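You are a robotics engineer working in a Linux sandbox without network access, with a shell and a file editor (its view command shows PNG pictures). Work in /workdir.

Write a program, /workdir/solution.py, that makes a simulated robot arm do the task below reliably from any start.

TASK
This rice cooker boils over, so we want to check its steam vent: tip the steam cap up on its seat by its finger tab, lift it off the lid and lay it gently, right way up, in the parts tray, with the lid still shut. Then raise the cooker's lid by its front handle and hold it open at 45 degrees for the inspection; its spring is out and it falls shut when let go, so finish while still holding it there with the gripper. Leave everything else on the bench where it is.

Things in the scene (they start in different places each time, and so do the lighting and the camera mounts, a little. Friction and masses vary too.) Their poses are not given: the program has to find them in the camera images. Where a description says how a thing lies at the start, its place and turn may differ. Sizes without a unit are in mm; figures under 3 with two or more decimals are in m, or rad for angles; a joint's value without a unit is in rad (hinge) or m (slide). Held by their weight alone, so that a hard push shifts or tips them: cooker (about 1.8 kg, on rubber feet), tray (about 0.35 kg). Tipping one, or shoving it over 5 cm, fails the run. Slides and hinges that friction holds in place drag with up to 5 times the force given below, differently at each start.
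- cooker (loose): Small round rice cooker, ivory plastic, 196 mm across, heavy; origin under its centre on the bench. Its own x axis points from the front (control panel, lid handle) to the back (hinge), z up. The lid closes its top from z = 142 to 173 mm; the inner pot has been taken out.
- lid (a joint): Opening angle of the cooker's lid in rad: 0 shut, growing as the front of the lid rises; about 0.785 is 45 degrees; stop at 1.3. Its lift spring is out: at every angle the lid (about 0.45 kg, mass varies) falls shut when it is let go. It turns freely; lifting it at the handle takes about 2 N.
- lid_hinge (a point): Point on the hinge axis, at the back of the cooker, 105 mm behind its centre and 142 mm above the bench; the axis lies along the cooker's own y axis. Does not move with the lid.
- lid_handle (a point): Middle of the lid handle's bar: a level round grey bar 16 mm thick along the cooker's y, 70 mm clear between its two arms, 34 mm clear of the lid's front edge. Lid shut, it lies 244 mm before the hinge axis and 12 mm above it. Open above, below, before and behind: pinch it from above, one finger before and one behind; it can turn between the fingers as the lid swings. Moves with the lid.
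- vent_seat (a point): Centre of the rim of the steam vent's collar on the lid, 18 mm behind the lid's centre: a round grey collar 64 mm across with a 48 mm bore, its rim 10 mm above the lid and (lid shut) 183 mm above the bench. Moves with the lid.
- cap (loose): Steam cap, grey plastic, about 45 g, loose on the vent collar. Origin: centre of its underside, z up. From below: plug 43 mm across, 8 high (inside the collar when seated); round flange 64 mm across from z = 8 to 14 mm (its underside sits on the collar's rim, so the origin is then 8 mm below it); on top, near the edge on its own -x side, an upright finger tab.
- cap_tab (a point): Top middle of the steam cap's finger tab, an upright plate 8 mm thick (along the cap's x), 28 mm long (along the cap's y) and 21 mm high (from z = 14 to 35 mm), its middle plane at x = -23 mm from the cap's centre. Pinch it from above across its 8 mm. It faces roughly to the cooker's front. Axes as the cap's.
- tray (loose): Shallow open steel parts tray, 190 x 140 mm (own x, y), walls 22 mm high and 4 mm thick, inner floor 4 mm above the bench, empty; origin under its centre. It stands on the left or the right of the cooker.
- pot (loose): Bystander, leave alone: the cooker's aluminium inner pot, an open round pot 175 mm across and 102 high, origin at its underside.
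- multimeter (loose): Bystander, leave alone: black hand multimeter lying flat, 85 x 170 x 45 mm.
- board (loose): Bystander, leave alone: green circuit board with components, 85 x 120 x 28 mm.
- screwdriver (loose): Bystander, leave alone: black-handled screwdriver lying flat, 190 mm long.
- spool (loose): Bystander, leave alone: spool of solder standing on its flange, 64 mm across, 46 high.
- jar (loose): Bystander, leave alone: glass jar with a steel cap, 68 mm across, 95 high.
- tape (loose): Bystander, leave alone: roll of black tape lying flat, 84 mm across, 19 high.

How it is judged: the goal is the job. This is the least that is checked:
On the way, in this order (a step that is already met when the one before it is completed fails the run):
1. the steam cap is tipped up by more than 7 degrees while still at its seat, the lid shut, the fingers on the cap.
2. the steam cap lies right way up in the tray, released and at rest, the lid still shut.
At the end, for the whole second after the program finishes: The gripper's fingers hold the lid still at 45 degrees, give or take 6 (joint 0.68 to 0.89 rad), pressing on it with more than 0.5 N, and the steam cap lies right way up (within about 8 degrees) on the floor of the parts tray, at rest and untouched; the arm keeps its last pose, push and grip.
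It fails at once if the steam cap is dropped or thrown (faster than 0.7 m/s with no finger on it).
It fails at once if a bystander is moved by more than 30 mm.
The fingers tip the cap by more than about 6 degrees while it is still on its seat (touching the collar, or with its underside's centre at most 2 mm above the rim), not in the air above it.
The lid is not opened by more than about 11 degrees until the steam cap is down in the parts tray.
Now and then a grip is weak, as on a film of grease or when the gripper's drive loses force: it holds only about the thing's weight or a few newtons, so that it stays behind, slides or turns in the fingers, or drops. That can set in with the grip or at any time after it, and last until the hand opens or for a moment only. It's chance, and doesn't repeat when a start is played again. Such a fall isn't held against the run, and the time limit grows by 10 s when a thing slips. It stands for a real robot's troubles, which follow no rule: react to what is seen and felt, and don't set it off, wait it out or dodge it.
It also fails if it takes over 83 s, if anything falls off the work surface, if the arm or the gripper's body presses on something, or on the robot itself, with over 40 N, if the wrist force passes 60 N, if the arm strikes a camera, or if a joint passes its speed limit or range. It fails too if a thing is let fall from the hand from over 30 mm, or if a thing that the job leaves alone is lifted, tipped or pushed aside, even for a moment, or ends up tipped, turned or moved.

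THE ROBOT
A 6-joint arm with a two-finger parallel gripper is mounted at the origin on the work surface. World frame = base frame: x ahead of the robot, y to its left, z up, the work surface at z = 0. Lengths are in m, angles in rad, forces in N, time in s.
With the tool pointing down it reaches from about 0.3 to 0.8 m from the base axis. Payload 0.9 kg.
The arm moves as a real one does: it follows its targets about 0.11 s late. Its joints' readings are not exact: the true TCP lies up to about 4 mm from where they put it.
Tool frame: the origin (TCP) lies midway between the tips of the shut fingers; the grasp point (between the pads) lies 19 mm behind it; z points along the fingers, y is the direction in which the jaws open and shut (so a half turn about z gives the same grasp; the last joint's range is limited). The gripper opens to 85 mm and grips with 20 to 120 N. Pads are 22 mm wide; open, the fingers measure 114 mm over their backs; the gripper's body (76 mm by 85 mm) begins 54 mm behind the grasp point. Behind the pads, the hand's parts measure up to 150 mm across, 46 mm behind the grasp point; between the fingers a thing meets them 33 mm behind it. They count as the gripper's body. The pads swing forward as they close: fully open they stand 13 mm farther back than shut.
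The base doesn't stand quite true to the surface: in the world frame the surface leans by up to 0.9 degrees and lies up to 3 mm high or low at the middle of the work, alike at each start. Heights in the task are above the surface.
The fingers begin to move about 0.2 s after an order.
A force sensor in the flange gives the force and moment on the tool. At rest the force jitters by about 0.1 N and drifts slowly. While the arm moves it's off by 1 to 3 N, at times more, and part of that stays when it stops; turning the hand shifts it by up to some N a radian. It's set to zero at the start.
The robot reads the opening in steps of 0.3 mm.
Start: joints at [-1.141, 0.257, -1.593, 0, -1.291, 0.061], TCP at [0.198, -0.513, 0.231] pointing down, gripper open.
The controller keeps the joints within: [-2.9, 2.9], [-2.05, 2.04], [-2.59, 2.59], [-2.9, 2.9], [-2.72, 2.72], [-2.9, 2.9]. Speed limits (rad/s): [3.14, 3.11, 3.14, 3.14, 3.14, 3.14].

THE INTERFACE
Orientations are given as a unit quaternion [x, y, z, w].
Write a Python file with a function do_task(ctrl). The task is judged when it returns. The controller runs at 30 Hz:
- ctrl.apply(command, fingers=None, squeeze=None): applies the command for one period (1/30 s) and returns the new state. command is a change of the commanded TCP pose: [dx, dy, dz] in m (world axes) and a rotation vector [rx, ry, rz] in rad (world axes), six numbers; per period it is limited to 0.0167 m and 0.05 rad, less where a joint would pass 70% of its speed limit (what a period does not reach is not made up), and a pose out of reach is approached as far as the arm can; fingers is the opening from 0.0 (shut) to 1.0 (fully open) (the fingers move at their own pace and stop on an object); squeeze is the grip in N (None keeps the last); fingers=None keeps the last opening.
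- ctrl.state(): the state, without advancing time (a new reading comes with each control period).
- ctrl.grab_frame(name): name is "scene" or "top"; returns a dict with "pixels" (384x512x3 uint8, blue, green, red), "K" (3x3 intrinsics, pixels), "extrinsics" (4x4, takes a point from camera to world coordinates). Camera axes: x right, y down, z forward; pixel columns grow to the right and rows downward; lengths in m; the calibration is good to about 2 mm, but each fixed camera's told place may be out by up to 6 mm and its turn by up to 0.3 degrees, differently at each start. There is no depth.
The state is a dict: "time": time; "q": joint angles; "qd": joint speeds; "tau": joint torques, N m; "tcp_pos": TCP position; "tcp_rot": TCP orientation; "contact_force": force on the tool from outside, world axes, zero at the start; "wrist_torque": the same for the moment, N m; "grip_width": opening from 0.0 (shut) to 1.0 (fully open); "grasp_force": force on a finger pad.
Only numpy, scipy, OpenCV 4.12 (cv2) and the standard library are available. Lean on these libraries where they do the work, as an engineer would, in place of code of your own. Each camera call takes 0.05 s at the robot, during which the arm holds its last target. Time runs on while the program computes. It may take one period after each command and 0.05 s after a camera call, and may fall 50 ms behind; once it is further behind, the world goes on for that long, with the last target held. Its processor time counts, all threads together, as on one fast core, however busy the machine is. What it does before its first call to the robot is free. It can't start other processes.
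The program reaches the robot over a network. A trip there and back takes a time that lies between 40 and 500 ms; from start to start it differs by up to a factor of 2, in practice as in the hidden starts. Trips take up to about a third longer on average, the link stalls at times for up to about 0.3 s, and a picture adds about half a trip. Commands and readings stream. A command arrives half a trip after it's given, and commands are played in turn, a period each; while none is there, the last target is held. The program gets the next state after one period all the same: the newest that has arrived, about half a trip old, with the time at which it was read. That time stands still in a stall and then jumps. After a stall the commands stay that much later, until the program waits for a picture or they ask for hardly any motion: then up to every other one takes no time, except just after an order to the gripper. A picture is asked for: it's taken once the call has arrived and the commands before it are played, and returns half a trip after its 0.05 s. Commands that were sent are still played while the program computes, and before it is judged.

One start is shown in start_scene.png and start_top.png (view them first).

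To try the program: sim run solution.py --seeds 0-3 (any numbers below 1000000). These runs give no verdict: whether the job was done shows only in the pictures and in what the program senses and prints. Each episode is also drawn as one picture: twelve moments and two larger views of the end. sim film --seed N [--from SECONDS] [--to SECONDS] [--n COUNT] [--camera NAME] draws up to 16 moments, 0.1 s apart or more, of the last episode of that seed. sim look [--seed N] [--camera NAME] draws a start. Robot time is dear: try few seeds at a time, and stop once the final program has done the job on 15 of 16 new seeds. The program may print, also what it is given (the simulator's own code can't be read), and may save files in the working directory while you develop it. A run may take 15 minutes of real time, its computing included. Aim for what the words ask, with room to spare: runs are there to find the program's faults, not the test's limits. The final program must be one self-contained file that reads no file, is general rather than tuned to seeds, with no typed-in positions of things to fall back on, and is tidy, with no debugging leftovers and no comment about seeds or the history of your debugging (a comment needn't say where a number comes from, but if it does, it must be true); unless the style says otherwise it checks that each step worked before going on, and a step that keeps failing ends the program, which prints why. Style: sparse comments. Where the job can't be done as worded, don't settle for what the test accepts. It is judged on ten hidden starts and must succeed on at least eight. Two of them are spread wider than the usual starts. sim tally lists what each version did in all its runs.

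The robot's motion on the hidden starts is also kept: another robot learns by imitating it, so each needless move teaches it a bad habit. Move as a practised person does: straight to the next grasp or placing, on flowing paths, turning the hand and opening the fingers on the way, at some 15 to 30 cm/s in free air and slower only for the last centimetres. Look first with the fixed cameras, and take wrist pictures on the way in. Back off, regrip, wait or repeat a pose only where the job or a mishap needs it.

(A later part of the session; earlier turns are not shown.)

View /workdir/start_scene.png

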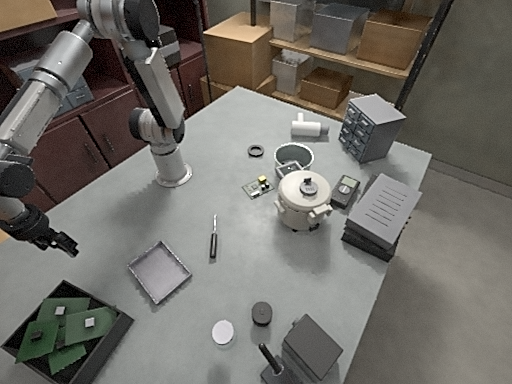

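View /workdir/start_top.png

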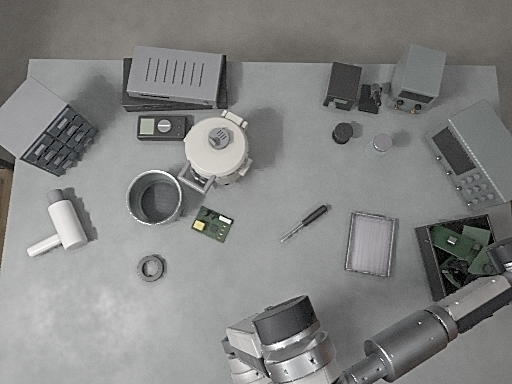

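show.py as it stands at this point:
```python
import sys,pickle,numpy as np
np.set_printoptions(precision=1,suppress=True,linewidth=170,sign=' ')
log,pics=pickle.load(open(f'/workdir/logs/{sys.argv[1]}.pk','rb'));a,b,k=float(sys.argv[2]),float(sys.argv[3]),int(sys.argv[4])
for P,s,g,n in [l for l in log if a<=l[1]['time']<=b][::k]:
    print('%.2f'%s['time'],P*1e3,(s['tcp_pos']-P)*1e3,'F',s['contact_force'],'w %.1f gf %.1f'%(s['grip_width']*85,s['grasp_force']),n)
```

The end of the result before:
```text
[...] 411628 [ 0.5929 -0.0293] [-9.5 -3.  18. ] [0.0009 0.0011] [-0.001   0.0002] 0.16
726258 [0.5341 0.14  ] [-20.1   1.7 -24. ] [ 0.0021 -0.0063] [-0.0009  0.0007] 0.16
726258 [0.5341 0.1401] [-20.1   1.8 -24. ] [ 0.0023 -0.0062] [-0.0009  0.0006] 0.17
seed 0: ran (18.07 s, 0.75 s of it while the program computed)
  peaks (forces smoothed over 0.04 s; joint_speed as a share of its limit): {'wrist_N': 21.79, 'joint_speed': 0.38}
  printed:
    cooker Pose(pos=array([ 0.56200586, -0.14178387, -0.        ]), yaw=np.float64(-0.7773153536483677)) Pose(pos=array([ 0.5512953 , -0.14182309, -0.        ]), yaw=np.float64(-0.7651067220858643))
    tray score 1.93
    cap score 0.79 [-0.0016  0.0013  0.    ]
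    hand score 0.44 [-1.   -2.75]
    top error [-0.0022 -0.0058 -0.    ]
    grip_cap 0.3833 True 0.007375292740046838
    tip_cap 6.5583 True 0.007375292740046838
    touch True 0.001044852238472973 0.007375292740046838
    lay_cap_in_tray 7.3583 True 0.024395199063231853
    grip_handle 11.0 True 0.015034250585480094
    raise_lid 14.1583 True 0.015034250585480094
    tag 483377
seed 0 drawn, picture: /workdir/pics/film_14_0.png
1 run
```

```bash
cd /workdir; python3 show.py 483377 4 18 2
```

View /workdir/pics/film_14_0.png

```text
4.03 [ 549.4 -143.6  230.9] [ 0.4  0.   2.7] F [ 4.9 -3.4  0.4] w 26.1 gf 0.0 grip_cap/move
4.10 [ 549.7 -144.1  227.5] [-0.   0.5  5.8] F [ 5.3 -3.7 -0. ] w 26.1 gf 0.0 grip_cap/move
4.17 [ 550.1 -144.9  222.1] [-0.4  1.3 10.7] F [ 5.2 -3.8  0.2] w 26.1 gf 0.0 grip_cap/move
4.22 [ 550.6 -145.8  216. ] [-0.7  2.2 15.9] F [ 6.2 -3.9  0.8] w 26.1 gf 0.0 grip_cap/move
4.30 [ 551.1 -146.7  210. ] [-0.7  3.  18.2] F [ 6.1 -4.2  0.1] w 26.1 gf 0.0 grip_cap/move
4.37 [ 551.5 -147.6  204.5] [-0.7  3.4 18.3] F [ 4.5 -3.8 -0.7] w 26.1 gf 0.0 grip_cap/move
4.41 [ 551.9 -148.3  200. ] [-0.9  3.6 18.9] F [ 4.6 -2.7 -0.1] w 26.1 gf 0.0 grip_cap/move
4.49 [ 552.2 -148.7  196.8] [-0.9  2.7 14.2] F [ 5.9 -3.4 -0.3] w 26.1 gf 0.0 grip_cap/move
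4.56 [ 552.3 -149.   194.9] [-0.8  1.9 10.3] F [ 6.2 -2.7 -1.2] w 26.1 gf 0.0 grip_cap/move
4.62 [ 552.4 -149.2  194.1] [-0.6  1.2  7. ] F [ 4.8 -4.3 -0.4] w 26.1 gf 0.0 grip_cap/move
4.69 [ 552.4 -149.2  194. ] [-0.4  0.4  3.3] F [ 5.2 -4.4  0. ] w 26.1 gf 0.0 grip_cap/move
4.76 [ 552.4 -149.2  194. ] [-0.2  0.   1.4] F [ 5.7 -4.4 -0.8] w 26.1 gf 0.0 grip_cap/wait
4.83 [ 552.4 -149.2  194. ] [-0.  -0.2  0.7] F [ 5.5 -4.1 -0.4] w 26.1 gf 0.0 grip_cap/pinch
4.90 [ 552.4 -149.2  194. ] [ 0.1 -0.2  0.6] F [ 5.5 -3.9 -0.4] w 26.1 gf 0.0 grip_cap/pinch
4.97 [ 552.4 -149.2  194. ] [ 0.2 -0.3  0.6] F [ 5.5 -3.8 -0.3] w 26.1 gf 0.0 grip_cap/pinch
5.03 [ 552.4 -149.2  194. ] [ 0.2 -0.3  0.6] F [ 5.2 -3.8 -0.5] w 26.1 gf 0.0 grip_cap/pinch
5.09 [ 552.4 -149.2  194. ] [ 0.2 -0.3  0.6] F [ 5.4 -3.8 -0.4] w 26.1 gf 0.0 grip_cap/pinch
5.17 [ 552.4 -149.2  194. ] [ 0.2 -0.3  0.6] F [ 5.1 -4.4 -0.5] w 19.0 gf 0.0 grip_cap/pinch
5.22 [ 552.4 -149.2  194. ] [-0.  -0.2  0.6] F [-4.1 -2.4  6.5] w 11.6 gf 4.6 grip_cap/pinch
5.30 [ 552.3 -149.1  194. ] [-0.7 -0.1  0.5] F [-2.9 -1.   8. ] w 7.4 gf 25.4 grip_cap/pinch
5.36 [ 552.1 -149.1  194. ] [-0.6 -0.2  0.5] F [-3.  -0.9  8.5] w 7.4 gf 25.4 grip_cap/pinch
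5.43 [ 552. -149.  194.] [-0.4 -0.3  0.5] F [-3.  -0.8  8. ] w 7.4 gf 25.4 grip_cap/pinch
5.50 [ 551.8 -149.   194. ] [-0.2 -0.3  0.4] F [-3.  -1.1  8.4] w 7.4 gf 25.4 grip_cap/pinch
5.57 [ 551.6 -148.9  194. ] [-0.2 -0.4  0.4] F [-3.8 -0.9 11.4] w 7.4 gf 25.8 grip_cap/pinch
5.63 [ 551.5 -148.8  194. ] [-0.1 -0.4  0.3] F [-4.2 -0.4 12.9] w 7.4 gf 26.0 grip_cap/pinch
5.70 [ 551.3 -148.8  194. ] [ 0.1 -0.5  0.3] F [-4.6 -0.3 14.5] w 7.4 gf 26.2 grip_cap/pinch
5.75 [ 551.1 -148.7  194. ] [ 0.2 -0.5  0.2] F [-4.3 -0.3 15.4] w 7.4 gf 26.4 grip_cap/pinch
5.83 [ 550.9 -148.6  194. ] [ 0.2 -0.6  0.2] F [-4.8  0.6 17.6] w 7.4 gf 26.7 grip_cap/pinch
5.90 [ 550.7 -148.5  194. ] [ 0.4 -0.7  0.2] F [-4.2  0.6 17.9] w 7.4 gf 26.7 grip_cap/pinch
5.96 [ 550.5 -148.4  194. ] [ 0.4 -0.7  0.1] F [-2.4  0.5 16.3] w 7.4 gf 26.6 grip_cap/pinch
6.03 [ 550.3 -148.3  194. ] [ 0.4 -0.8  0.1] F [  0.    0.5  15.1] w 7.4 gf 26.4 grip_cap/pinch
6.09 [ 550.2 -148.2  194. ] [ 0.5 -0.9  0.1] F [ 1.5 -0.1 13.9] w 7.4 gf 26.3 grip_cap/pinch
6.16 [ 550.2 -148.2  194. ] [ 0.5 -0.9  0.1] F [ 1.9 -0.1 13.7] w 7.4 gf 26.2 grip_cap/pinch
6.23 [ 550.1 -148.1  194. ] [ 0.5 -1.   0.1] F [ 2.4 -0.7 13.5] w 7.4 gf 26.2 grip_cap/pinch
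6.30 [ 550.1 -148.   194. ] [ 0.5 -1.   0.1] F [ 2.6 -0.7 13.1] w 7.4 gf 26.1 grip_cap/pinch
6.35 [ 550. -148.  194.] [ 0.6 -1.1  0.1] F [ 3.  -0.6 13.3] w 7.4 gf 26.1 grip_cap/pinch
6.42 [ 550. -148.  194.] [ 0.6 -1.1  0.1] F [ 3.2 -0.7 12.9] w 7.4 gf 26.1 grip_cap/pinch
6.49 [ 550.  -147.9  194. ] [ 0.6 -1.2  0.2] F [ 3.4 -0.8 12.9] w 7.4 gf 26.1 grip_cap/pinch
6.56 [ 550.  -147.9  194. ] [ 0.6 -1.2  0.1] F [ 3.4 -1.1 12.7] w 7.4 gf 26.1 grip_cap/pinch
6.62 [ 550.  -147.9  194.1] [ 0.6 -1.2  0.1] F [ 3.2 -0.9 13. ] w 7.4 gf 26.1 tip_cap
6.70 [ 550.  -147.9  194.4] [ 0.5 -1.1 -0.3] F [ 3.6 -0.9 12.9] w 7.4 gf 26.1 tip_cap
6.77 [ 550.2 -148.   195.3] [ 0.4 -1.1 -1.1] F [ 3.7 -1.  12.7] w 7.4 gf 26.1 tip_cap
6.83 [ 550.5 -148.2  196.6] [ 0.1 -0.9 -2.5] F [ 3.3 -0.7 12.8] w 7.4 gf 26.1 tip_cap
6.88 [ 550.9 -148.4  198.4] [-0.6 -0.7 -4. ] F [ 7.  -2.8  2.6] w 7.4 gf 24.6 tip_cap
6.96 [ 551.4 -148.7  200.2] [-2.2 -0.6 -4.9] F [ 4.9 -4.4  1.2] w 7.4 gf 24.4 tip_cap
7.03 [ 551.9 -148.9  201.9] [-2.7 -0.2 -5.4] F [ 5.8 -4.9 -0.4] w 7.4 gf 24.3 tip_cap
7.09 [ 552.5 -149.2  203.6] [-2.9 -0.2 -5.7] F [ 4.3 -2.8  1.3] w 7.4 gf 24.4 tip_cap
7.16 [ 552.9 -149.5  204.9] [-2.8 -0.3 -5.4] F [ 5.7 -2.6  2.8] w 7.4 gf 24.5 tip_cap
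7.22 [ 553.2 -149.7  205.7] [-2.5 -0.5 -4.9] F [ 4.9 -2.6  1. ] w 7.4 gf 24.6 tip_cap
7.30 [ 553.4 -149.7  206. ] [-1.7 -1.  -3.5] F [ 5.2 -4.5  1.3] w 7.4 gf 24.7 tip_cap
7.36 [ 553.4 -149.7  206.1] [-1.2 -1.4 -2.7] F [ 5.4 -3.6  2.9] w 7.4 gf 24.9 tip_cap
7.42 [ 553.4 -149.7  206.4] [-0.7 -1.7 -2.5] F [ 4.6 -3.8  3.1] w 7.4 gf 25.1 lay_cap_in_tray/hop/move
7.50 [ 553.4 -149.7  208.7] [-0.4 -1.7 -4.1] F [ 6.2 -4.6  2.1] w 7.4 gf 24.9 lay_cap_in_tray/hop/move
7.57 [ 553.4 -149.7  214.3] [-0.3 -1.4 -9.1] F [ 6.5 -4.  -0.2] w 7.4 gf 24.5 lay_cap_in_tray/hop/move
7.63 [ 552.9 -150.3  223.7] [ -0.2  -0.2 -17.8] F [ 5.6 -3.4 -2. ] w 7.4 gf 24.2 lay_cap_in_tray/hop/move
7.69 [ 546.7 -157.1  232.8] [  5.5   6.9 -25.7] F [ 5.2 -3.1 -2.3] w 7.4 gf 24.1 lay_cap_in_tray/hop/move
7.76 [ 536.5 -168.3  238.4] [ 15.6  18.3 -27.7] F [ 5.3 -3.2 -2.5] w 7.4 gf 24.1 lay_cap_in_tray/hop/move
7.83 [ 524.8 -181.2  241.6] [ 26.5  30.4 -22.3] F [ 6.6 -1.8 -1.9] w 7.4 gf 24.1 lay_cap_in_tray/hop/move
7.90 [ 512.8 -194.4  243.5] [ 34.7  38.8 -14.6] F [ 6.6 -0.9 -1.1] w 7.4 gf 24.1 lay_cap_in_tray/hop/move
7.97 [ 500.8 -207.7  244.5] [39.5 41.6 -6.8] F [ 6.4 -2.9 -0.4] w 7.4 gf 24.1 lay_cap_in_tray/hop/move
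8.03 [ 488.8 -220.9  244.9] [41.1 43.5 -2.5] F [ 5.7 -3.1 -2.9] w 7.4 gf 24.1 lay_cap_in_tray/hop/move
8.10 [ 476.7 -234.2  245. ] [ 38.8  41.8   0.7] F [ 5.8 -3.4 -0.8] w 7.4 gf 24.1 lay_cap_in_tray/hop/move
8.17 [ 464.7 -247.4  244.9] [ 38.7  41.5   2. ] F [ 3.5 -3.8 -0.9] w 7.4 gf 24.1 lay_cap_in_tray/hop/move
8.23 [ 452.7 -260.6  243.4] [ 38.5  41.4   4.1] F [ 5.3 -4.  -0.2] w 7.4 gf 24.1 lay_cap_in_tray/hop/move
8.28 [ 441.1 -273.5  239.1] [ 41.2  44.3   8.5] F [ 6.5 -3.3 -2.2] w 7.4 gf 24.1 lay_cap_in_tray/hop/move
8.37 [ 430.2 -285.5  231.5] [ 37.   39.7  15.9] F [ 4.8 -5.8 -1.6] w 7.4 gf 24.1 lay_cap_in_tray/hop/move
8.43 [ 420.6 -296.   220.7] [ 34.8  37.   25.3] F [ 4.3 -5.1 -0.7] w 7.4 gf 24.1 lay_cap_in_tray/hop/move
8.50 [ 412.8 -304.6  207.1] [ 31.1  32.6  35.1] F [ 5.5 -3.2 -0.7] w 7.4 gf 24.1 lay_cap_in_tray/hop/move
8.57 [ 406.9 -311.1  191.6] [ 26.2  26.9  43.8] F [ 6.7 -5.  -1.9] w 7.4 gf 24.1 lay_cap_in_tray/hop/move
8.63 [ 402.6 -315.9  174.9] [ 20.8  20.8  50.3] F [ 5.7 -6.4 -1.9] w 7.4 gf 24.1 lay_cap_in_tray/hop/move
8.69 [ 399.6 -319.1  157.5] [ 16.6  16.1  56.4] F [ 4.9 -4.9 -0.5] w 7.4 gf 24.1 lay_cap_in_tray/hop/move
8.75 [ 397.7 -321.2  139.8] [ 12.6  11.7  61.1] F [ 7.2 -3.7 -0.3] w 7.4 gf 24.1 lay_cap_in_tray/hop/move
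8.82 [ 396.7 -322.3  122.3] [  8.1   6.5  61.6] F [ 5.3 -3.7 -3. ] w 7.4 gf 24.1 lay_cap_in_tray/hop/move
8.89 [ 396.4 -322.6  105.5] [  5.3   2.7  62.7] F [ 4.5 -5.6 -0.4] w 7.4 gf 24.1 lay_cap_in_tray/hop/move
8.94 [ 396.4 -322.7   89.8] [  3.7   0.5  65.6] F [ 3.  -5.3 -0.8] w 7.4 gf 24.1 lay_cap_in_tray/hop/move
9.03 [ 396.4 -322.7   75.7] [ 1.9 -1.7 57.8] F [ 5.2 -5.   0.7] w 7.4 gf 24.1 lay_cap_in_tray/hop/move
9.09 [ 396.4 -322.7   63.4] [ 1.2 -2.5 53.1] F [ 4.3 -5.2  0.1] w 7.4 gf 24.1 lay_cap_in_tray/hop/move
9.17 [ 396.4 -322.7   52.9] [ 1.1 -2.8 45.6] F [ 6.  -4.5 -1.2] w 7.4 gf 24.1 lay_cap_in_tray/hop/move
9.23 [ 396.4 -322.7   44.5] [ 1.1 -2.7 39.5] F [ 5.3 -3.6 -1.8] w 7.4 gf 24.1 lay_cap_in_tray/hop/move
9.30 [ 396.4 -322.7   38. ] [ 1.2 -2.6 33.3] F [ 5.2 -4.4 -1.7] w 7.4 gf 24.1 lay_cap_in_tray/hop/move
9.36 [ 396.4 -322.7   33.3] [ 1.2 -2.6 28.3] F [ 6.3 -2.8 -1. ] w 7.4 gf 24.1 lay_cap_in_tray/hop/move
9.43 [ 396.4 -322.7   30.3] [ 1.3 -2.6 22.1] F [ 5.2 -3.8  0.6] w 7.4 gf 24.1 lay_cap_in_tray/hop/move
9.45 [ 396.4 -322.7   28.7] [ 1.3 -2.6 20.6] F [ 5.9 -4.   0.2] w 7.4 gf 24.1 lay_cap_in_tray/hop/move
9.57 [ 396.4 -322.7   28.1] [ 0.6 -1.9  9.5] F [ 5.6 -4.3 -0.7] w 7.4 gf 24.1 lay_cap_in_tray/hop/move
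9.63 [ 396.4 -322.7   28. ] [ 0.2 -1.5  5.6] F [ 6.2 -4.3 -0.8] w 7.4 gf 24.1 lay_cap_in_tray/hop/move
9.70 [ 396.4 -322.7   27.9] [ 0.1 -1.4  3.6] F [ 5.8 -4.6 -0.8] w 7.4 gf 24.1 lay_cap_in_tray/feel_down
9.75 [ 396.4 -322.7   27.8] [ 0.1 -1.4  2.7] F [ 5.6 -4.9 -0.7] w 7.4 gf 24.1 lay_cap_in_tray/feel_down
9.82 [ 396.4 -322.7   27.3] [-0.  -1.3  2.4] F [ 6.1 -4.5 -0.4] w 7.4 gf 24.1 lay_cap_in_tray/feel_down
9.89 [ 396.4 -322.7   26.7] [-0.1 -1.2  2.6] F [ 5.3 -4.6 -0.1] w 7.4 gf 24.1 lay_cap_in_tray/feel_down
9.96 [ 396.4 -322.7   26.3] [-0.1 -1.2  2.8] F [ 5.5 -4.8  0.2] w 7.4 gf 24.1 lay_cap_in_tray/feel_down
10.03 [ 396.4 -322.7   25.9] [-0.1 -1.2  2.7] F [ 5.1 -4.  -1. ] w 7.4 gf 24.1 lay_cap_in_tray/feel_down
10.10 [ 396.4 -322.7   25.4] [-0.2 -1.1  2.3] F [ 5.9 -3.8  0.3] w 7.4 gf 24.1 lay_cap_in_tray/feel_down
10.17 [ 396.4 -322.7   24.7] [-0.3 -1.   2.3] F [ 5.7 -3.3 -0.3] w 7.4 gf 24.1 lay_cap_in_tray/feel_down
10.22 [ 396.4 -322.7   24.1] [-0.4 -1.   2.5] F [ 5.4 -4.  -0.4] w 7.4 gf 24.1 lay_cap_in_tray/feel_down
10.28 [ 396.4 -322.7   23.6] [-0.3 -0.8  2.6] F [ 6.  -4.5 -0.5] w 7.4 gf 24.1 lay_cap_in_tray/feel_down
10.36 [ 396.4 -322.7   23.1] [-0.1 -0.7  2.4] F [ 5.7 -4.8 -0. ] w 7.4 gf 24.1 lay_cap_in_tray/feel_down
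10.43 [ 396.4 -322.7   22.5] [-0.  -0.5  2.4] F [ 6.  -3.9 -0.2] w 7.4 gf 24.1 lay_cap_in_tray/feel_down
10.50 [ 396.4 -322.7   21.9] [ 0.  -0.4  2.3] F [ 5.4 -3.4  0.8] w 7.4 gf 24.3 lay_cap_in_tray/feel_down
10.55 [ 396.4 -322.7   23.3] [ 0.1 -0.4  0.8] F [ 3.6 -2.8 10.3] w 7.4 gf 25.6 lay_cap_in_tray/feel_down
10.61 [ 396.4 -322.7   23.3] [ 0.1 -0.4  0.8] F [ 2.6 -2.6 11.6] w 7.4 gf 25.8 lay_cap_in_tray/release/wait
10.70 [ 396.4 -322.7   23.3] [ 0.1 -0.5  0.7] F [ 2.1 -1.5 19.3] w 7.4 gf 26.8 lay_cap_in_tray/release/wait
10.76 [ 396.4 -322.7   23.3] [ 0.1 -0.5  0.7] F [ 1.8 -1.7 19.4] w 7.4 gf 26.8 lay_cap_in_tray/release/wait
10.82 [ 396.4 -322.7   23.3] [ 0.1 -0.5  0.7] F [ 1.9 -1.7 19.5] w 7.4 gf 26.8 lay_cap_in_tray/release/wait
10.90 [ 396.4 -322.7   23.3] [ 0.  -0.4  0.5] F [ 6.2 -3.8 -1.8] w 9.6 gf 0.0 lay_cap_in_tray/release/wait
10.97 [ 396.4 -322.7   23.3] [ 0.  -0.3  0.4] F [ 6.2 -3.8 -0.1] w 19.3 gf 0.0 lay_cap_in_tray/release/wait
11.02 [ 396.4 -322.7   23.3] [ 0.  -0.3  0.4] F [ 6.2 -4.1 -0.4] w 26.7 gf 0.0 grip_handle/hop/move
11.08 [ 396.4 -322.7   24.4] [ 0.  -0.3 -0.7] F [ 5.8 -4.1 -1. ] w 33.8 gf 0.0 grip_handle/hop/move
11.16 [ 396.4 -322.7   28.2] [ 0.1 -0.3 -4.6] F [ 5.4 -4.  -0.7] w 34.0 gf 0.0 grip_handle/hop/move
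11.22 [ 396.4 -322.7   35.8] [  0.1  -0.2 -12.1] F [ 5.8 -4.  -0.7] w 34.0 gf 0.0 grip_handle/hop/move
11.30 [ 396.4 -322.7   47.2] [  0.   -0.2 -23.5] F [ 5.8 -4.4 -0.8] w 34.0 gf 0.0 grip_handle/hop/move
11.36 [ 396.4 -322.7   62.1] [ -1.1   0.6 -37.3] F [ 5.1 -4.4 -1.5] w 34.0 gf 0.0 grip_handle/hop/move
11.43 [ 396.4 -322.7   79.4] [ -3.1   2.  -48.2] F [ 5.7 -4.3 -3.6] w 34.0 gf 0.0 grip_handle/hop/move
11.50 [ 396.4 -322.6   97.4] [ -3.2   2.  -55. ] F [ 5.4 -4.3 -3.9] w 34.0 gf 0.0 grip_handle/hop/move
11.55 [ 396.6 -321.7  115.4] [ -3.    0.8 -62. ] F [ 4.9 -4.1 -1.9] w 34.0 gf 0.0 grip_handle/hop/move
11.63 [ 397.2 -319.4  133.2] [ -3.   -2.  -58.7] F [ 5.3 -5.4  1.5] w 34.0 gf 0.0 grip_handle/hop/move
11.68 [ 398.2 -315.2  150.6] [ -3.7  -6.3 -62.6] F [ 5.8 -5.8  1.5] w 34.0 gf 0.0 grip_handle/hop/move
11.76 [ 399.7 -308.7  167.3] [ -4.7 -12.3 -58.9] F [ 5.6 -5.8  0.8] w 34.0 gf 0.0 grip_handle/hop/move
11.82 [ 401.8 -299.7  182.7] [ -6.3 -19.5 -56.4] F [ 3.7 -5.6  0.1] w 34.0 gf 0.0 grip_handle/hop/move
11.88 [ 404.5 -288.1  196.1] [ -8.2 -28.1 -54.5] F [ 5.  -6.7 -1.3] w 34.0 gf 0.0 grip_handle/hop/move
11.96 [ 407.8 -274.2  206.9] [ -9.9 -35.8 -46.3] F [ 7.3 -5.5 -1.4] w 34.0 gf 0.0 grip_handle/hop/move
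12.02 [ 411.5 -258.5  215. ] [-11.9 -44.4 -40.6] F [ 5.3 -7.1 -1.6] w 34.0 gf 0.0 grip_handle/hop/move
12.10 [ 415.4 -241.9  220.3] [-12.5 -47.8 -28.5] F [ 5.7 -5.4 -1. ] w 34.0 gf 0.0 grip_handle/hop/move
12.17 [ 419.4 -224.6  223.5] [-13.1 -51.6 -20.4] F [ 5.1 -5.6 -2.5] w 34.0 gf 0.0 grip_handle/hop/move
12.23 [ 423.5 -207.2  224.9] [-12.4 -54.5 -11.9] F [ 5.6 -5.2  1.3] w 34.0 gf 0.0 grip_handle/hop/move
12.30 [ 427.6 -189.7  225. ] [-11.4 -56.   -5. ] F [ 5.5 -5.  -0.5] w 34.0 gf 0.0 grip_handle/hop/move
12.37 [ 431.7 -172.2  225. ] [-11.4 -56.3  -1.2] F [ 6.  -4.5 -1.2] w 34.0 gf 0.0 grip_handle/hop/move
12.42 [ 435.8 -154.7  224.6] [-12.4 -60.7   0.5] F [ 4.  -3.4  0.2] w 34.0 gf 0.0 grip_handle/hop/move
12.49 [ 439.9 -137.2  223.5] [-12.  -58.3   2.2] F [ 5.1 -3.2 -0.3] w 34.0 gf 0.0 grip_handle/hop/move
12.56 [ 444.  -119.8  221.4] [-12.  -58.    4.3] F [ 6.  -3.4 -0.5] w 34.0 gf 0.0 grip_handle/hop/move
12.62 [ 448.  -102.7  217.9] [-12.2 -57.5   7.4] F [ 5.7 -5.4 -0.3] w 34.0 gf 0.0 grip_handle/hop/move
12.70 [451.9 -86.3 212.6] [-12.2 -54.   11.7] F [ 5.7 -7.8  0.1] w 34.0 gf 0.0 grip_handle/hop/move
12.76 [455.3 -71.6 205. ] [-12.2 -53.4  17.6] F [ 5.6 -5.9  0.5] w 34.0 gf 0.0 grip_handle/hop/move
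12.82 [458.  -60.1 194.7] [-10.7 -47.7  25.4] F [ 6.3 -6.5 -0.4] w 34.0 gf 0.0 grip_handle/hop/move
12.89 [459.6 -53.2 182.6] [ -8.2 -38.2  34.3] F [ 5.6 -6.8  0. ] w 34.0 gf 0.0 grip_handle/hop/move
12.97 [460.2 -50.6 170.5] [ -4.5 -23.9  39.2] F [ 7.5 -6.1  2.4] w 34.0 gf 0.0 grip_handle/hop/move
13.03 [460.3 -50.5 160. ] [ -2.  -13.3  41.3] F [ 6.7 -7.1  0.6] w 34.0 gf 0.0 grip_handle/hop/move
13.07 [460.3 -50.5 151.6] [-0.5 -6.5 41.1] F [ 8.  -4.7  0.4] w 34.0 gf 0.0 grip_handle/hop/move
13.16 [460.3 -50.5 145. ] [ 0.6 -0.7 32.4] F [ 7.2 -5.3  0.6] w 34.0 gf 0.0 grip_handle/hop/move
13.22 [460.3 -50.5 140.4] [  0.5   0.4  25.9] F [ 6.1 -6.5 -0.3] w 34.0 gf 0.0 grip_handle/hop/move
13.29 [460.3 -50.5 137.4] [  0.4   0.4  19.7] F [ 6.7 -6.4 -1.2] w 34.0 gf 0.0 grip_handle/hop/move
13.36 [460.3 -50.5 135.7] [  0.5   0.4  13.9] F [ 7.2 -6.3 -0.4] w 34.0 gf 0.0 grip_handle/hop/move
13.43 [460.3 -50.5 135.1] [ 0.4  0.4  8.2] F [ 5.6 -5.5  0.3] w 34.0 gf 0.0 grip_handle/hop/move
13.50 [460.3 -50.5 135. ] [ 0.3  0.4  4.6] F [ 6.1 -5.5 -0.2] w 34.0 gf 0.0 grip_handle/hop/move
13.56 [460.3 -50.5 135. ] [ 0.3  0.4  2.6] F [ 6.2 -6.1 -0.5] w 34.0 gf 0.0 grip_handle/wait
13.62 [460.3 -50.5 135. ] [ 0.3  0.4  1.6] F [ 6.6 -6.3 -0.6] w 34.0 gf 0.0 grip_handle/wait
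13.69 [460.3 -50.5 135. ] [ 0.4  0.4  1.2] F [ 6.8 -6.4  0. ] w 34.0 gf 0.0 grip_handle/pinch
13.76 [460.3 -50.5 135. ] [ 0.4  0.4  1.1] F [ 6.8 -6.7 -0.4] w 34.0 gf 0.0 grip_handle/pinch
13.82 [460.3 -50.5 135. ] [ 0.4  0.4  1.1] F [ 6.7 -6.6 -0.2] w 34.0 gf 0.0 grip_handle/pinch
13.89 [460.3 -50.5 135. ] [ 0.3  0.4  0.9] F [ 6.7 -6.2 -0.2] w 34.0 gf 0.0 grip_handle/pinch
13.97 [460.3 -50.5 135. ] [ 0.3  0.4  0.8] F [ 6.  -6.4  0.2] w 31.5 gf 0.0 grip_handle/pinch
14.03 [460.3 -50.5 135. ] [-0.2  0.8  0.7] F [-7.1  6.  11. ] w 23.3 gf 7.1 grip_handle/pinch
14.09 [460.1 -50.3 135. ] [-0.2  1.   0.6] F [ 5.  -6.2 10.1] w 15.0 gf 21.9 grip_handle/pinch
14.16 [460.  -50.2 135. ] [-0.2  0.9  0.6] F [ 2.5 -3.   9.7] w 15.0 gf 22.0 grip_handle/pinch
14.22 [460.  -50.2 135.1] [-0.2  0.9  0.5] F [ 2.3 -2.8  9.8] w 15.0 gf 22.0 raise_lid
14.29 [460.  -50.2 135.8] [-0.2  0.9 -0.2] F [ 2.4 -2.8  9.7] w 15.0 gf 22.0 raise_lid
14.37 [460.1 -50.3 137.6] [-0.3  1.  -2. ] F [ 2.1 -3.   9.9] w 15.0 gf 22.0 raise_lid
14.43 [460.3 -50.5 140.8] [-0.4  1.2 -5.2] F [ 2.3 -3.1  9.7] w 15.0 gf 22.0 raise_lid
14.49 [460.6 -50.7 145.5] [-0.7  1.4 -9.9] F [ 2.4 -3.1  9.8] w 15.0 gf 22.0 raise_lid
14.57 [461.  -51.2 151.8] [ -1.3   1.9 -16.1] F [ 7.5 -4.9  5.1] w 15.0 gf 21.6 raise_lid
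14.62 [461.8 -51.9 159.4] [ -2.1   2.5 -23.1] F [10.7 -7.5 -3.6] w 15.0 gf 21.0 raise_lid
14.69 [462.8 -52.9 168. ] [ -4.    3.1 -27.7] F [10.  -6.5 -4.7] w 15.0 gf 21.2 raise_lid
14.76 [464.2 -54.3 177.2] [ -5.1   4.  -30.2] F [ 8.6 -4.5 -4.3] w 15.0 gf 21.1 raise_lid
14.81 [465.8 -55.9 186.4] [ -6.2   5.1 -33.3] F [ 7.7 -2.9 -2.3] w 15.0 gf 21.0 raise_lid
14.89 [467.7 -57.7 195.5] [ -6.9   5.9 -30.9] F [ 4.7 -2.9 -3.9] w 15.0 gf 20.9 raise_lid
14.96 [469.8 -59.8 204.5] [ -7.7   6.8 -30.3] F [ 3.2 -1.7 -2. ] w 15.0 gf 20.8 raise_lid
15.03 [472.2 -62.1 213.3] [ -8.6   7.6 -29.8] F [ 2.8 -2.  -3.1] w 15.0 gf 20.7 raise_lid
15.09 [474.8 -64.7 222.1] [ -9.4   8.5 -29.4] F [ 2.2 -0.2 -1.6] w 15.0 gf 20.6 raise_lid
15.17 [477.7 -67.5 230.7] [-10.    9.  -27.8] F [ 1.7 -0.1 -1.6] w 15.0 gf 20.5 raise_lid
15.22 [480.8 -70.5 239.1] [-11.   10.1 -28.5] F [ 2.8 -0.3 -1.6] w 15.0 gf 20.5 raise_lid
15.29 [484.1 -73.8 247.3] [-11.8  10.8 -27.9] F [ 2.7 -0.5 -1.8] w 15.0 gf 20.4 raise_lid
15.35 [487.7 -77.3 255.4] [-12.9  12.  -28.2] F [ 3.  -2.  -2.6] w 15.0 gf 20.3 raise_lid
15.43 [491.5 -81.  263.3] [-13.1  12.3 -25.5] F [ 4.4 -1.1 -0.3] w 15.0 gf 20.2 raise_lid
15.48 [495.5 -84.9 270.9] [-14.1  13.5 -24.6] F [ 2.5 -1.3  0.6] w 15.0 gf 20.0 raise_lid
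15.56 [499.6 -88.8 278.1] [-14.   13.6 -21.8] F [ 4.  -2.6 -0.1] w 15.0 gf 19.9 raise_lid
15.63 [503.5 -92.7 284.6] [-13.8  13.4 -19.2] F [ 4.3 -1.4 -0.2] w 15.0 gf 19.8 raise_lid
15.70 [507.2 -96.3 290.3] [-13.5  13.2 -17.1] F [ 3.2 -0.5  1.2] w 15.0 gf 19.7 raise_lid
15.76 [510.4 -99.4 294.9] [-13.2  12.8 -15.3] F [ 4.5 -0.4  0.2] w 15.0 gf 19.7 raise_lid
15.83 [ 512.9 -101.9  298.4] [-11.2  11.  -11.4] F [ 3.3 -0.6  1.7] w 15.0 gf 19.6 raise_lid
15.90 [ 514.9 -103.8  301. ] [-9.4  9.2 -8.2] F [ 4.  -0.8  1.1] w 15.0 gf 19.5 raise_lid
15.97 [ 516.2 -105.1  302.7] [-7.5  7.3 -5.1] F [ 3.8 -0.4  1.1] w 15.0 gf 19.5 raise_lid
16.02 [ 516.9 -105.8  303.6] [-5.8  5.7 -2.7] F [ 4.3 -2.5  1.8] w 15.0 gf 19.5 raise_lid
16.09 [ 517.2 -106.   304. ] [-4.   3.9 -0.2] F [ 3.9 -0.5  1.9] w 15.0 gf 19.5 raise_lid
16.16 [ 517.2 -106.1  304. ] [-2.5  2.5  1.6] F [ 3.5 -1.   1.9] w 15.0 gf 19.5 raise_lid
16.22 [ 517.2 -106.1  304. ] [-1.7  1.7  2.7] F [ 3.6 -1.3  2.1] w 15.0 gf 19.5 raise_lid
16.30 [ 517.2 -106.1  304. ] [-1.2  1.2  3.4] F [ 3.6 -1.5  2. ] w 15.0 gf 19.5 raise_lid
16.35 [ 517.2 -106.1  304. ] [-1.2  1.1  3.6] F [ 2.9 -1.1  2.5] w 15.0 gf 19.5 raise_lid
16.40 [ 517.2 -106.1  304. ] [-1.2  1.1  3.7] F [ 2.6 -1.2  2.2] w 15.0 gf 19.5 raise_lid
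16.50 [ 517.2 -106.1  304. ] [-1.2  1.1  3.7] F [ 3.1 -0.9  2. ] w 15.0 gf 19.5 raise_lid
16.55 [ 517.2 -106.1  304. ] [-1.2  1.1  3.7] F [ 2.9 -0.7  2.3] w 15.0 gf 19.5 raise_lid
16.63 [ 517.2 -106.1  304. ] [-1.2  1.1  3.7] F [ 3.  -1.2  2.2] w 15.0 gf 19.5 raise_lid
```

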